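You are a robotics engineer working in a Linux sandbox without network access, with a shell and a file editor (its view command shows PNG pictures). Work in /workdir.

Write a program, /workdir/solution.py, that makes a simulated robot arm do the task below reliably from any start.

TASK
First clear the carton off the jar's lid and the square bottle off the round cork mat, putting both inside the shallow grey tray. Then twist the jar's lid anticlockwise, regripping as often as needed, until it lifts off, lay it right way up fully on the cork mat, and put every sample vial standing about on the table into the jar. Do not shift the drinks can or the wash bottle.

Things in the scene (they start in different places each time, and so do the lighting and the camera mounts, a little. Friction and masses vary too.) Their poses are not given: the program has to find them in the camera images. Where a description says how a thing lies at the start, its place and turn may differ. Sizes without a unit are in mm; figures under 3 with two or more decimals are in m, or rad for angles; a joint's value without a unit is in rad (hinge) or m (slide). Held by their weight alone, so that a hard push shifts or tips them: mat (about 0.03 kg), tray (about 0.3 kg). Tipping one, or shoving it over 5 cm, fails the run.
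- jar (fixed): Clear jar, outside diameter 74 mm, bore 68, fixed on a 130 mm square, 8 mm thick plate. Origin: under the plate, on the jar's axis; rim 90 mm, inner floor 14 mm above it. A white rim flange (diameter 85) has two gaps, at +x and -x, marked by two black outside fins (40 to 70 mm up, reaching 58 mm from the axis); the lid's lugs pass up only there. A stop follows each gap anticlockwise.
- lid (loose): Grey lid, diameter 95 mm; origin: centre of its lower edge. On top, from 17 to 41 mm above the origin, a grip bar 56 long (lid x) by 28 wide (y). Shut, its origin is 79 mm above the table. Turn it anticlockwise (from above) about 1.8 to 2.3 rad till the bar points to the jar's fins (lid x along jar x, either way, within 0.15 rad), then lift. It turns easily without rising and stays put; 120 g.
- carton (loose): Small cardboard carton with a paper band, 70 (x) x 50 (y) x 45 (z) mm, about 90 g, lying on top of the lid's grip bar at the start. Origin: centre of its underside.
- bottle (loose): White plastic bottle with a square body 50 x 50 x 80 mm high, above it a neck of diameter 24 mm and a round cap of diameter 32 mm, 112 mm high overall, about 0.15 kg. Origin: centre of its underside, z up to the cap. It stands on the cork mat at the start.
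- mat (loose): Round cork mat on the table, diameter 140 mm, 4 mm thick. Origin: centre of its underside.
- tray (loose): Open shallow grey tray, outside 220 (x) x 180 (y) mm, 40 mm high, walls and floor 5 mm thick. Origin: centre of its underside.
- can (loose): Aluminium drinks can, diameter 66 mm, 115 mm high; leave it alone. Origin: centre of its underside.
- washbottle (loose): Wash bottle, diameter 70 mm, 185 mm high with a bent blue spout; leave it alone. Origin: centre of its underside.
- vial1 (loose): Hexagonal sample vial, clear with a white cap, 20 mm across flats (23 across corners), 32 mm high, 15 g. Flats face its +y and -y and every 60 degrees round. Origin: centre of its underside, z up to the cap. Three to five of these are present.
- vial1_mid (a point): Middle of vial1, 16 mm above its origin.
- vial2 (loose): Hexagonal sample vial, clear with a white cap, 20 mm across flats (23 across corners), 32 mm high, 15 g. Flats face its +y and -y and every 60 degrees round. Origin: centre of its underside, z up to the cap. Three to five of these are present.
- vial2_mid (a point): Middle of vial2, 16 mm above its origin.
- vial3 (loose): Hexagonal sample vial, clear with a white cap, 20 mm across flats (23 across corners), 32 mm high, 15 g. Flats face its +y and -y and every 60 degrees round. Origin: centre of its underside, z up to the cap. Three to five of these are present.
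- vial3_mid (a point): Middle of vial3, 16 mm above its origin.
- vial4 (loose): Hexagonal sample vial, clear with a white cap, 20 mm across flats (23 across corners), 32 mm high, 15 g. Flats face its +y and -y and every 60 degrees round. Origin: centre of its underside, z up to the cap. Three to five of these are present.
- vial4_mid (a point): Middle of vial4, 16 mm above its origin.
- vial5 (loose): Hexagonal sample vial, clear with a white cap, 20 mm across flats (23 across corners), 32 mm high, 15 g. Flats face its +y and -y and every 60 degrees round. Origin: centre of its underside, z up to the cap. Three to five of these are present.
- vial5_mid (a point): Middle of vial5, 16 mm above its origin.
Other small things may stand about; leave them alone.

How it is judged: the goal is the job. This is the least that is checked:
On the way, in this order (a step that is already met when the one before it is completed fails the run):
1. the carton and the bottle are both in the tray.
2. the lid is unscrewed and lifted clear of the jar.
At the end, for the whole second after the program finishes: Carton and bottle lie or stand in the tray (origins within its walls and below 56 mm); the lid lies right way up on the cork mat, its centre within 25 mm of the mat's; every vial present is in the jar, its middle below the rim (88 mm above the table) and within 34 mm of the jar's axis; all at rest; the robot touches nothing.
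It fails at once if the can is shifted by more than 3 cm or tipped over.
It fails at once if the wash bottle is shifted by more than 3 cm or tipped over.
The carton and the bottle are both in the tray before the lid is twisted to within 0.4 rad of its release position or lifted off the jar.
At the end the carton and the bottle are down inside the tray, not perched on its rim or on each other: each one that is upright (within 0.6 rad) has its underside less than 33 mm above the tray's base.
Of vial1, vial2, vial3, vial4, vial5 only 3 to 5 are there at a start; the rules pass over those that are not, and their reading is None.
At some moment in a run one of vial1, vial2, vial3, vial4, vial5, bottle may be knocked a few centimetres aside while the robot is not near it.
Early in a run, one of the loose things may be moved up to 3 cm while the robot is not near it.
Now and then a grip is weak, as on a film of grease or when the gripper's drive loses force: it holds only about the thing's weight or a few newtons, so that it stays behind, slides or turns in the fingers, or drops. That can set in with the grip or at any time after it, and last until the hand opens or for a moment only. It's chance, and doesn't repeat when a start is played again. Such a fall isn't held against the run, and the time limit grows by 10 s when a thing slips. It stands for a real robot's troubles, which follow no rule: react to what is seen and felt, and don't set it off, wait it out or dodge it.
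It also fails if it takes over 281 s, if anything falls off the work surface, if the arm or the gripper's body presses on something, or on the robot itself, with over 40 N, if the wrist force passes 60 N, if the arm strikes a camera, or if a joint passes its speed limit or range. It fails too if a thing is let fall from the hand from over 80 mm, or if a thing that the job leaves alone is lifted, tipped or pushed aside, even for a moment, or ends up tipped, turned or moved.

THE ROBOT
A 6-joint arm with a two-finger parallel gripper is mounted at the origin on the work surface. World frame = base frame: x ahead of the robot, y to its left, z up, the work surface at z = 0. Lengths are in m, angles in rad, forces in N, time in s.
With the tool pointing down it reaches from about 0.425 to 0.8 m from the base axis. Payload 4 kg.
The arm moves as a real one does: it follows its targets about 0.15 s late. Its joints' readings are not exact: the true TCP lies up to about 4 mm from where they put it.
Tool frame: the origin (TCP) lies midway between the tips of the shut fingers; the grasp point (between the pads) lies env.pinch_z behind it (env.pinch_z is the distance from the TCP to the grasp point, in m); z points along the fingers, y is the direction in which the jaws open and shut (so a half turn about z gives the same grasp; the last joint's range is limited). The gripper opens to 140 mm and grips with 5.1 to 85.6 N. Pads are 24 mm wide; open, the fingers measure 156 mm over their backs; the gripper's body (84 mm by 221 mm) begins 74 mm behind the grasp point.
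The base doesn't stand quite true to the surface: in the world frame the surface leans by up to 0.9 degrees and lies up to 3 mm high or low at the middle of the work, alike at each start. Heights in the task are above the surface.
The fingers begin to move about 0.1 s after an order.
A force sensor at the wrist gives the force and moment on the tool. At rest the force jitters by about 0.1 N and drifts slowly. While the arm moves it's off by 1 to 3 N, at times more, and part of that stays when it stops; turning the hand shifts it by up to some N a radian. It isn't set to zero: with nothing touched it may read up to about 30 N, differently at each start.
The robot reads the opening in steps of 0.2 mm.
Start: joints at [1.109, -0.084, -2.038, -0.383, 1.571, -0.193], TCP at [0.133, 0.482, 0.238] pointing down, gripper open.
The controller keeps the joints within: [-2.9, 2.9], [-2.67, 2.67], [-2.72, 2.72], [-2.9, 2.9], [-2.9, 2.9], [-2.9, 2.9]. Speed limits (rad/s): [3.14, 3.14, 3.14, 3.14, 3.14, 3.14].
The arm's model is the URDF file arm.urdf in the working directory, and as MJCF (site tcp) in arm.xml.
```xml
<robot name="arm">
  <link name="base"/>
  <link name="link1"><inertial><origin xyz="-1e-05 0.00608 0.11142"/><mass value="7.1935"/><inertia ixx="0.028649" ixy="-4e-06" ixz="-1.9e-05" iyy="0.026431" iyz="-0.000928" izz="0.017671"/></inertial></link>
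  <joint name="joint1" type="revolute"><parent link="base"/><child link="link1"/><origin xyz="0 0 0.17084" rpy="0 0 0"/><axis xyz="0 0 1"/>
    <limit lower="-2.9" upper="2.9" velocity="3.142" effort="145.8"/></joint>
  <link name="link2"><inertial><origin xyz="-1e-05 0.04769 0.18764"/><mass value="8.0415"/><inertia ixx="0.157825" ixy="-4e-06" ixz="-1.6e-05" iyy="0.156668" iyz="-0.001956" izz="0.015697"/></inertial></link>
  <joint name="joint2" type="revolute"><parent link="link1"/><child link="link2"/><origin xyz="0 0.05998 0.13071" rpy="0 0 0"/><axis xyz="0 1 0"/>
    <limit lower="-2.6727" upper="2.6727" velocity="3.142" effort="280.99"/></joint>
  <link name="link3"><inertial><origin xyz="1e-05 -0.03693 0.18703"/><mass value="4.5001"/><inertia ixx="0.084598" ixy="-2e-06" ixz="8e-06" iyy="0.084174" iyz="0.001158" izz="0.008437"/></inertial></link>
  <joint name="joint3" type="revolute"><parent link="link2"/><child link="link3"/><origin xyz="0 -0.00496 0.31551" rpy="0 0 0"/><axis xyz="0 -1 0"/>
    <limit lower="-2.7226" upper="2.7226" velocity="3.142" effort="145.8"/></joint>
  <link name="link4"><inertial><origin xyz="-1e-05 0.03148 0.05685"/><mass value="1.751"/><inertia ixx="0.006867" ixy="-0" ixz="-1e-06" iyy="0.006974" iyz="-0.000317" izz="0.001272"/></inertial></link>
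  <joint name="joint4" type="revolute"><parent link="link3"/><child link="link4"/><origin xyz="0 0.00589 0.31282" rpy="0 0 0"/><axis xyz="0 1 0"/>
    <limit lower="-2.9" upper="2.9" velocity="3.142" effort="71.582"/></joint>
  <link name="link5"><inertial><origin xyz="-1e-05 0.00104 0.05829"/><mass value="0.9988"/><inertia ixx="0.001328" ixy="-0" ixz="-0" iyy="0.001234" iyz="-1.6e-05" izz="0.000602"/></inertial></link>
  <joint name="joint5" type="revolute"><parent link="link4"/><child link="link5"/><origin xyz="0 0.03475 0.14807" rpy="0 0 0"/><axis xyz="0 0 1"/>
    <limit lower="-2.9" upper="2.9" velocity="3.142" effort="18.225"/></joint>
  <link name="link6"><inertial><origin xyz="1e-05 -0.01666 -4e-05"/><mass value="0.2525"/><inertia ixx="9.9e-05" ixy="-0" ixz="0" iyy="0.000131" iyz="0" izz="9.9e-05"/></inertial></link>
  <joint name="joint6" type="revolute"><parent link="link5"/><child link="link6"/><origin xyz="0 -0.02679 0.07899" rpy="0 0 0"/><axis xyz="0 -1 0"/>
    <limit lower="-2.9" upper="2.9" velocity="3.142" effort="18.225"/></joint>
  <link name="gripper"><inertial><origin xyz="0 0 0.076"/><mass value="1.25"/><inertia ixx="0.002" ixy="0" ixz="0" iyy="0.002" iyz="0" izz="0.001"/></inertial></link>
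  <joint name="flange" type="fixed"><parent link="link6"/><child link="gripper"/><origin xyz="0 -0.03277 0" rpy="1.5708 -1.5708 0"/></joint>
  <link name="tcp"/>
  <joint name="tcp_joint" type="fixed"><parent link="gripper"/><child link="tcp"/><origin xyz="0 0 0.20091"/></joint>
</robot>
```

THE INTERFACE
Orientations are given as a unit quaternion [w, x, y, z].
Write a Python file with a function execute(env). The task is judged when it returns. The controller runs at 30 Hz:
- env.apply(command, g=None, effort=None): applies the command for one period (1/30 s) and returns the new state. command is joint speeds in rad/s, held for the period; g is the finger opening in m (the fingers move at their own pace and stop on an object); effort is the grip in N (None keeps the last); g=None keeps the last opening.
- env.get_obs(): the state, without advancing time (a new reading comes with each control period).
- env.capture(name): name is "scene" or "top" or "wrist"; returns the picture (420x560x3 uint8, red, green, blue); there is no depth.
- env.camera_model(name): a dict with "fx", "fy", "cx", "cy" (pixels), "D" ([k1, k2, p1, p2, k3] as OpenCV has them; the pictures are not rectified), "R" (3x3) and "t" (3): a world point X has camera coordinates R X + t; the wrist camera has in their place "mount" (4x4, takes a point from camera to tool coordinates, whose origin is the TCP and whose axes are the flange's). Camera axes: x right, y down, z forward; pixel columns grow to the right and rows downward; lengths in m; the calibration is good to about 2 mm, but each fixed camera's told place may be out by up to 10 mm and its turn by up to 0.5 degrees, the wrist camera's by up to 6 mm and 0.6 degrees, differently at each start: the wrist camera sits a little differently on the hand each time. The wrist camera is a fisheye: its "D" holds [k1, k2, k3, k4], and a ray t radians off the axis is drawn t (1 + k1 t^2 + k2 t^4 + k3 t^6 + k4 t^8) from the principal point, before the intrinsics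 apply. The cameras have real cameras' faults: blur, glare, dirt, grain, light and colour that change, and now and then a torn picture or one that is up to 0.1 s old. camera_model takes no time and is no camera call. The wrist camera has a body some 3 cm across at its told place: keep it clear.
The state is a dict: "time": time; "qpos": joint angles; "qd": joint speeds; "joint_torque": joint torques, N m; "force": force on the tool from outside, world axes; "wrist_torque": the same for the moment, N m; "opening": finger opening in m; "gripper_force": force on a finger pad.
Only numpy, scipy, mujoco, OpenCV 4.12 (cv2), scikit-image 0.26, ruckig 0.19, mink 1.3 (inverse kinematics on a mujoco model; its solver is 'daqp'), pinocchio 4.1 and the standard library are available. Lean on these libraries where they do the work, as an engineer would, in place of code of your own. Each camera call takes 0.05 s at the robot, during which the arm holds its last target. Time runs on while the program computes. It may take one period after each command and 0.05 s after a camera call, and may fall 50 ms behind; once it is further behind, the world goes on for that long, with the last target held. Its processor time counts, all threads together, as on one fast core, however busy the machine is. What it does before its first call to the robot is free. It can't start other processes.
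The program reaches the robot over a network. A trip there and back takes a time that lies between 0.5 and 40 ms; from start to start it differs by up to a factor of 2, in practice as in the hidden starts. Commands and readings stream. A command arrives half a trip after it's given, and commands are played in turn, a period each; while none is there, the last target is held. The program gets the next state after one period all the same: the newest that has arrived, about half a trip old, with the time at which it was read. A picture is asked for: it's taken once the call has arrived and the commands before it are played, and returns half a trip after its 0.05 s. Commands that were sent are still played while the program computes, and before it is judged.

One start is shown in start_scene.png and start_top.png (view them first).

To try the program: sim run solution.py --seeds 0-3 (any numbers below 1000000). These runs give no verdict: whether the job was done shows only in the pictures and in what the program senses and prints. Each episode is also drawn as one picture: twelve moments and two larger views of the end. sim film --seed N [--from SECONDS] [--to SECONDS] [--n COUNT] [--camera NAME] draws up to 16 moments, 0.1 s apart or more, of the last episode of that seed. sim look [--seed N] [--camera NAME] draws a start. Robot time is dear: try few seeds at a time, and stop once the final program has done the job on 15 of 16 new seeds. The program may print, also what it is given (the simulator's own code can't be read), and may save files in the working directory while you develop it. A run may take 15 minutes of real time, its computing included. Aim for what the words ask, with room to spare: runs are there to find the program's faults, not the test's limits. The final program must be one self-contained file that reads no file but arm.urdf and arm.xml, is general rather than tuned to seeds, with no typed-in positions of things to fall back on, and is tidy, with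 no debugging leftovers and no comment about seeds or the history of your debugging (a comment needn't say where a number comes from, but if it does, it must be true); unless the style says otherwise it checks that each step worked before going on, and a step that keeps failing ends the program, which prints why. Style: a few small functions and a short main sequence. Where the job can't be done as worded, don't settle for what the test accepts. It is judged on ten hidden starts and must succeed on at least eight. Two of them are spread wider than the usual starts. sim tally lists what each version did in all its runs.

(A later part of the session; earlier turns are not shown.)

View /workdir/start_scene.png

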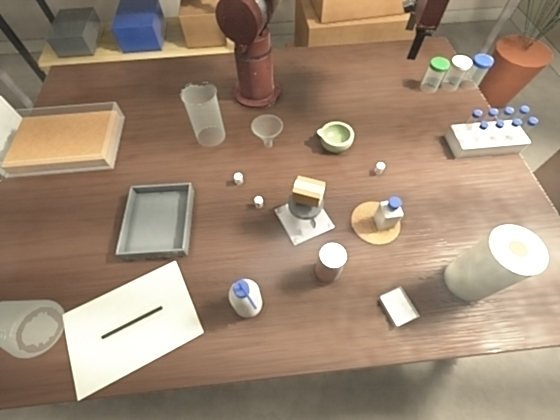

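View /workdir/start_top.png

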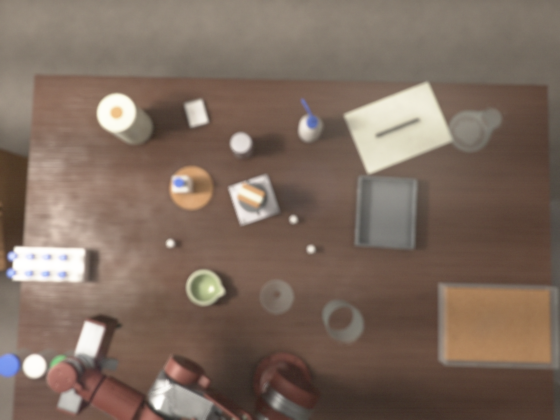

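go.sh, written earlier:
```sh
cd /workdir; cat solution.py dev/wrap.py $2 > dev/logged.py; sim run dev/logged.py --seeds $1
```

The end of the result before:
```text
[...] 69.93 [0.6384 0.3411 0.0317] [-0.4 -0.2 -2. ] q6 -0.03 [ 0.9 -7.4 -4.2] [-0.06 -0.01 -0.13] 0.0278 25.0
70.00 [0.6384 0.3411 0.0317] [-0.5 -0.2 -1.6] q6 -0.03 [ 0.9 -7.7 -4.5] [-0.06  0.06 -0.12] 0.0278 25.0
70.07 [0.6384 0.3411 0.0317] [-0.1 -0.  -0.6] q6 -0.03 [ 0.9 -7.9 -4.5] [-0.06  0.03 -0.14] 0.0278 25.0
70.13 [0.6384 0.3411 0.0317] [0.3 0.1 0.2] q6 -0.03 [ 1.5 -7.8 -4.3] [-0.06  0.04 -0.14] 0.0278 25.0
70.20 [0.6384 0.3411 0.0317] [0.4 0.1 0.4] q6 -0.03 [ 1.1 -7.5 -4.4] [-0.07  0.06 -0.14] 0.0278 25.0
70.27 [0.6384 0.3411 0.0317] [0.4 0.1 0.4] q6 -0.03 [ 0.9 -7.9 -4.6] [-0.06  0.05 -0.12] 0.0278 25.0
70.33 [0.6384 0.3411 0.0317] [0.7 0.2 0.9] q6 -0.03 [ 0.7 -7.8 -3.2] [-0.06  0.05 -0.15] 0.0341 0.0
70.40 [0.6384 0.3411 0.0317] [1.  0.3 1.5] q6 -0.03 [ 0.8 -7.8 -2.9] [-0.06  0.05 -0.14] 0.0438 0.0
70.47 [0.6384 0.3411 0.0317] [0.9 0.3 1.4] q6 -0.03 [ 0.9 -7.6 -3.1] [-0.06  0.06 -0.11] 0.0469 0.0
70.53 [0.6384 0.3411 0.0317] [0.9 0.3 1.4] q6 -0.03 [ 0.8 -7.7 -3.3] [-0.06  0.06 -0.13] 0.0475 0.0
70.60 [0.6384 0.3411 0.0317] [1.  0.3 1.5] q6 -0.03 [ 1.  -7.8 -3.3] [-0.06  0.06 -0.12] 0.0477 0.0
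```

```bash
cd /workdir; time sh dev/go.sh 0,2,21,22 | cut -c1-420
```

```text
seed 0: stopped at 121.87 s: the program stopped with an error, or used up its computing time (121.87 s, 13.7 s of it while the program computed)
  peaks (forces smoothed over 0.04 s; joint_speed as a share of its limit): {'wrist_N': 2.32, 'joint_speed': 0.67}
  printed:
    Traceback (most recent call last):
      File "/workdir/dev/logged.py", line 874, in execute
        f='dev/data/r_%s.pkl'%hashlib.md5(_L['cams']['top']['t'].tobytes()).hexdigest()[:5];pickle.dump(_L,open(f,'wb'));print(f)
                                                                                            ~~~~~~~~~~~^^^^^^^^^^^^^^^^^
    OSError: [Errno 27] File too large
       [14.7] SWEEP 0 vial(0.580,0.115,0.000,0.26) 0.80; vial(0.477,0.258,0.000,0.26) 0.79; vial(0.522,0.302,0.000,0.26) 0.79; vial/12(0.688,-0.165,0.002,2.77) 0.55
       [14.7] jar(0.661,-0.098,0.000,1.23) 0.73; mat(0.657,0.198,0.000,-0.01) 0.71; tray(0.527,-0.332,0.000,0.11) 0.75; can(0.805,0.134,0.000,-0.00) 0.94; wash bottle(0.802,-0.141,0.000,-0.00) 0.71; carton/45(0.660,-0.099,0.120,0.39) 0.52; bottle(0.665,0.177,0.004,0.34) 0.62; lid(0.661,-0.098,0.079,0.00) 0.00 fins 2.80
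       [14.7] table [-0.0032  0.0096 -0.014 ] wrist [-0.0004 -0.0024 -0.0041 -0.0011 -0.0007  0.0125]
       [22.6] see 1 
       [28.8] SWEEP 2 carton/45(0.660,-0.099,0.120,0.41) 0.46; carton/45(0.313,0.260,0.003,2.84) 0.42; carton/45(0.310,0.224,0.003,0.20) 0.41
       [32.7] see 3 
       [36.3] see 4 
     36.3 s  put the carton in the tray: can't see the carton
       [39.6] see 5 
       [45.9] SWEEP 6 carton/45(0.660,-0.099,0.120,0.41) 0.45; carton/45(0.313,0.260,0.003,2.84) 0.42; carton/45(0.310,0.221,0.003,0.20) 0.42
       [49.8] see 7 
       [53.4] see 8 
     53.4 s  put the carton in the tray: can't see the carton
       [56.7] see 9 
       [63.0] SWEEP 10 carton/45(0.660,-0.099,0.120,0.41) 0.45; carton/45(0.313,0.260,0.003,2.84) 0.42; carton/45(0.310,0.224,0.003,0.20) 0.41
       [66.8] see 11 
       [70.4] see 12 
     70.4 s  put the carton in the tray: can't see the carton
       [73.7] see 13 
       [80.0] SWEEP 14 carton/45(0.660,-0.099,0.120,0.41) 0.45; carton/45(0.313,0.260,0.003,2.84) 0.43; carton/45(0.310,0.224,0.003,0.20) 0.42
       [83.8] see 15 
       [87.3] see 16 
     87.3 s  put the carton in the tray: can't see the carton
       [90.7] see 17 
       [97.0] SWEEP 18 carton/45(0.660,-0.099,0.120,0.41) 0.45; carton/45(0.313,0.260,0.003,2.84) 0.42; carton/45(0.310,0.224,0.003,0.20) 0.42
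       [100.8] see 19 
       [104.4] see 20 
    104.4 s  put the carton in the tray: can't see the carton
       [107.8] see 21 
       [114.1] SWEEP 22 carton/45(0.660,-0.099,0.120,0.41) 0.45; carton/45(0.310,0.224,0.003,0.20) 0.43; carton/45(0.313,0.260,0.003,2.84) 0.43
       [117.9] see 23 
       [121.4] see 24 
    121.4 s  put the carton in the tray: can't see the carton
    Stopped: could not put the carton in the tray: can't see the carton
seed 2: ran (137.65 s, 7.12 s of it while the program computed)
  peaks (forces smoothed over 0.04 s; joint_speed as a share of its limit): {'wrist_N': 14.85, 'joint_speed': 0.77}
  printed:
       [14.7] SWEEP 0 vial(0.552,0.105,0.000,0.26) 0.88; vial(0.510,0.393,0.000,0.26) 0.88; vial(0.422,-0.070,0.000,0.26) 0.85; vial/12(0.680,-0.190,0.002,2.40) 0.57
       [14.7] jar(0.677,-0.120,0.000,0.90) 0.62; mat(0.459,0.176,0.000,0.00) 0.72; tray(0.447,-0.254,0.000,0.20) 0.65; can(0.782,0.067,0.000,0.00) 0.96; wash bottle(0.804,-0.056,0.000,-0.01) 0.71; carton/45(0.678,-0.120,0.120,3.04) 0.59; bottle(0.486,0.173,0.004,1.32) 0.67; lid(0.677,-0.120,0.079,0.00) 0.00 fins 2.47
       [14.7] table [-0.003  -0.0075 -0.0105] wrist [ 0.0002 -0.0029 -0.004  -0.0004 -0.0064  0.0009]
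       [22.1] see 1 carton/45(0.679,-0.120,0.120,3.07) 0.69
       [25.4]   grasp [ 0.679 -0.12   0.142 -0.09 ] open 0.0497 f 30.0
       [29.7]   release [ 0.398 -0.264  0.027  0.201] open 0.0497 f 30.0 th 0.0000
       [33.4] see 2 carton/45(0.398,-0.264,0.003,0.20) 0.62
     33.4 s  done: put the carton in the tray
       [36.9] see 3 bottle(0.486,0.173,0.003,1.32) 0.69
       [40.2]   grasp [ 0.486  0.173  0.095 -0.252] open 0.0312 f 40.0
       [45.1]   release [ 0.501 -0.269  0.097 -1.37 ] open 0.0312 f 40.0 th 0.0000
       [48.6] see 4 bottle(0.501,-0.269,0.003,0.17) 0.85
     48.6 s  done: put the bottle in the tray
       [52.2] see 5 lid(0.675,-0.120,0.079,0.25) 0.63
     56.2 s  done: feel the lid's height
       [59.2]   grasp [ 0.677 -0.12   0.106  0.259] open 0.0278 f 24.9
       [62.5]   release [ 0.676 -0.12   0.106  2.285] open 0.0278 f 24.9 th 0.0000
       [67.1] see 6 lid(0.679,-0.120,0.079,2.26) 0.65
       [71.2]   grasp [ 0.679 -0.12   0.106 -0.857] open 0.0278 f 25.0
       [77.6]   release [ 0.459  0.176  0.031 -0.   ] open 0.0278 f 25.0 th 0.0000
       [81.2] see 7 lid(0.459,0.176,0.003,0.00) 0.70
     81.2 s  done: move the lid to the mat
       [83.9] see 8 vial(0.551,0.104,0.000,0.35) 0.93; vial/12(0.516,0.151,0.002,1.38) 0.59
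       [87.6]   grasp [ 0.552  0.104  0.017 -0.679] open 0.0197 f 15.0
       [92.2]   release [ 0.668 -0.117  0.064 -0.393] open 0.0197 f 15.0 th 0.0000
       [96.6] see 9 
       [99.6] see 10 vial(0.510,0.394,0.000,0.35) 0.93
       [103.2]   grasp [0.51  0.393 0.015 0.355] open 0.0197 f 15.0
       [108.9]   release [ 0.687 -0.12   0.064 -0.   ] open 0.0197 f 15.0 th 0.0000
       [112.7] see 11 vial(0.423,-0.071,0.000,0.93) 0.90
       [116.7]   grasp [ 0.423 -0.071  0.016 -0.099] open 0.0200 f 15.0
       [121.5]   release [ 0.673 -0.13   0.064  1.178] open 0.0200 f 15.0 th 0.0000
       [126.0] see 12 
       [131.9] SWEEP 13 vial/12(0.365,-0.277,0.002,0.18) 0.58
       [135.9] see 14 
    135.9 s  done: put the vials in the jar
    dev/data/r_65790.pkl
seed 21: ran (132.3 s, 7.08 s of it while the program computed)
  peaks (forces smoothed over 0.04 s; joint_speed as a share of its limit): {'wrist_N': 10.75, 'joint_speed': 0.75}
  printed:
       [14.7] SWEEP 0 vial(0.495,0.215,0.000,0.26) 0.88; vial(0.453,0.390,0.000,0.26) 0.87; vial(0.550,0.068,0.000,0.79) 0.87
       [14.7] jar(0.519,-0.070,0.000,0.83) 0.68; mat(0.634,0.266,0.000,-0.00) 0.73; tray(0.468,-0.372,0.000,0.02) 0.81; can(0.814,0.083,0.000,0.01) 0.91; wash bottle(0.747,-0.143,0.000,-0.00) 0.73; carton/45(0.513,-0.072,0.120,0.38) 0.53; bottle(0.639,0.288,0.004,1.05) 0.71; lid(0.519,-0.070,0.079,0.00) 0.00 fins 2.40
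       [14.7] table [-0.002  -0.0073 -0.0122] wrist [ 0.0016  0.0032 -0.0012 -0.0007 -0.0097  0.0072]
       [22.4] see 1 carton/45(0.513,-0.072,0.120,0.41) 0.67
       [25.7]   grasp [ 0.514 -0.072  0.14   0.373] open 0.0497 f 30.0
       [30.1]   release [ 0.418 -0.374  0.026  0.019] open 0.0497 f 30.0 th 0.0000
       [33.8] see 2 carton/45(0.418,-0.374,0.003,0.00) 0.62
     33.8 s  done: put the carton in the tray
       [37.6] see 3 bottle(0.639,0.290,0.003,1.07) 0.79
       [42.2]   grasp [ 0.639  0.289  0.094 -0.485] open 0.0312 f 40.0
       [48.8]   release [ 0.519 -0.397  0.097 -1.552] open 0.0312 f 40.0 th 0.0000
       [52.3] see 4 bottle(0.519,-0.395,0.003,0.00) 0.85
     52.3 s  done: put the bottle in the tray
       [55.8] see 5 lid(0.519,-0.070,0.079,0.19) 0.64
     60.2 s  done: feel the lid's height
       [63.2]   grasp [ 0.519 -0.07   0.106  0.196] open 0.0278 f 24.9
       [66.5]   release [ 0.519 -0.07   0.106  2.282] open 0.0278 f 24.9 th -0.0025
       [71.2] see 6 lid(0.521,-0.070,0.079,2.26) 0.66
       [75.3]   grasp [ 0.521 -0.071  0.106 -0.862] open 0.0278 f 25.0
       [81.5]   release [0.635 0.266 0.032 0.393] open 0.0278 f 25.0 th -0.0025
       [85.3] see 7 lid(0.635,0.266,0.003,0.38) 0.74
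     85.3 s  done: move the lid to the mat
       [88.0] see 8 vial(0.536,0.197,0.000,0.00) 0.93
       [91.9]   grasp [0.536 0.197 0.015 0.006] open 0.0200 f 15.0
       [96.8]   release [ 0.528 -0.074  0.064 -0.393] open 0.0200 f 15.0 th -0.0025
       [101.4] see 9 vial(0.451,0.392,0.000,0.12) 0.93
       [105.1]   grasp [0.45  0.392 0.014 0.118] open 0.0200 f 15.0
       [110.6]   release [ 0.51  -0.066  0.064 -0.393] open 0.0200 f 15.0 th -0.0025
       [114.8] see 10 vial(0.551,0.067,0.000,0.81) 0.94
       [118.3]   grasp [0.551 0.066 0.016 0.771] open 0.0197 f 15.0
       [122.7]   release [ 0.523 -0.061  0.064  1.178] open 0.0197 f 15.0 th -0.0025
       [130.4] SWEEP 11 
    130.4 s  done: put the vials in the jar
    dev/data/r_aaa87.pkl
seed 22: stopped at 141.24 s: the program stopped with an error, or used up its computing time (141.24 s, 9.22 s of it while the program computed)
  peaks (forces smoothed over 0.04 s; joint_speed as a share of its limit): {'wrist_N': 9.62, 'joint_speed': 0.81}
  printed:
    Traceback (most recent call last):
      File "/workdir/dev/logged.py", line 874, in execute
        f='dev/data/r_%s.pkl'%hashlib.md5(_L['cams']['top']['t'].tobytes()).hexdigest()[:5];pickle.dump(_L,open(f,'wb'));print(f)
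                                                                                            ~~~~~~~~~~~^^^^^^^^^^^^^^^^^
    OSError: [Errno 27] File too large
       [14.6] SWEEP 0 vial(0.527,0.118,0.000,0.26) 0.90; vial(0.470,0.270,0.000,0.26) 0.88; vial(0.438,0.168,0.000,0.26) 0.87; vial(0.420,-0.095,0.000,0.79) 0.84; vial(0.310,0.233,0.000,0.26) 0.64; vial(0.440,0.468,0.000,0.79) 0.60
       [14.6] jar(0.552,-0.028,0.000,0.14) 0.69; mat(0.584,0.249,0.000,-0.01) 0.74; tray(0.615,-0.226,0.000,3.01) 0.52; can(0.729,0.151,0.000,0.00) 0.97; wash bottle(0.753,-0.081,0.000,-0.00) 0.73; carton/45(0.551,-0.022,0.120,0.95) 0.60; bottle(0.607,0.248,0.004,1.08) 0.69; lid(0.552,-0.028,0.079,0.00) 0.00 fins 0.14
       [14.6] table [-0.0033 -0.0087 -0.0109] wrist [-0.0005  0.0003 -0.0034 -0.0017 -0.0037  0.0122]
       [22.1] see 1 carton/45(0.552,-0.024,0.120,0.96) 0.64
       [25.4]   grasp [ 0.552 -0.024  0.14   0.958] open 0.0497 f 29.9
       [29.5]   release [ 0.566 -0.22   0.026 -0.129] open 0.0497 f 29.9 th 0.0000
       [33.2] see 2 carton/45(0.564,-0.220,0.003,3.01) 0.62
     33.2 s  done: put the carton in the tray
       [36.8] see 3 bottle(0.607,0.248,0.003,1.16) 0.72
       [40.3]   grasp [ 0.607  0.249  0.095 -0.474] open 0.0312 f 40.0
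       [46.8]   release [ 0.663 -0.258  0.097 -0.129] open 0.0312 f 40.0 th 0.0000
       [50.4] see 4 bottle(0.663,-0.258,0.003,1.41) 0.71
     50.4 s  done: put the bottle in the tray
       [53.6] see 5 
       [60.2] SWEEP 6 lid(0.571,-0.223,0.003,2.86) 0.41; lid(0.565,-0.199,0.003,3.05) 0.41
       [63.9] see 7 
       [66.3] see 8 
     66.3 s  feel the lid's height: can't see the lid
       [69.0] see 9 
       [75.6] SWEEP 10 lid(0.571,-0.223,0.003,2.86) 0.41; lid(0.565,-0.199,0.003,3.05) 0.40
       [79.3] see 11 
       [81.8] see 12 
     81.8 s  feel the lid's height: can't see the lid
       [84.5] see 13 
       [91.1] SWEEP 14 lid(0.571,-0.223,0.003,2.86) 0.41; lid(0.565,-0.199,0.003,3.05) 0.40
       [94.7] see 15 
       [97.2] see 16 
     97.2 s  feel the lid's height: can't see the lid
       [99.8] see 17 
       [106.5] SWEEP 18 lid(0.565,-0.199,0.003,3.05) 0.41
       [110.1] see 19 
    110.1 s  feel the lid's height: can't see the lid
       [112.8] see 20 
       [119.4] SWEEP 21 lid(0.565,-0.199,0.003,3.05) 0.40; lid(0.571,-0.223,0.003,2.86) 0.40
       [123.1] see 22 
       [125.5] see 23 
    125.5 s  feel the lid's height: can't see the lid
       [128.2] see 24 
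       [134.8] SWEEP 25 lid(0.571,-0.223,0.003,2.86) 0.41; lid(0.565,-0.199,0.003,3.05) 0.40
       [138.4] see 26 
       [140.9] see 27 
    140.9 s  feel the lid's height: can't see the lid
    Stopped: could not feel the lid's height: can't see the lid
seed 0 drawn, picture: /workdir/pics/film_9_0.png
seed 2 drawn, picture: /workdir/pics/film_9_2.png
seed 21 drawn, picture: /workdir/pics/film_9_21.png
seed 22 drawn, picture: /workdir/pics/film_9_22.png
4 run

real	3m18.314s
user	0m0.048s
sys	0m0.009s
```

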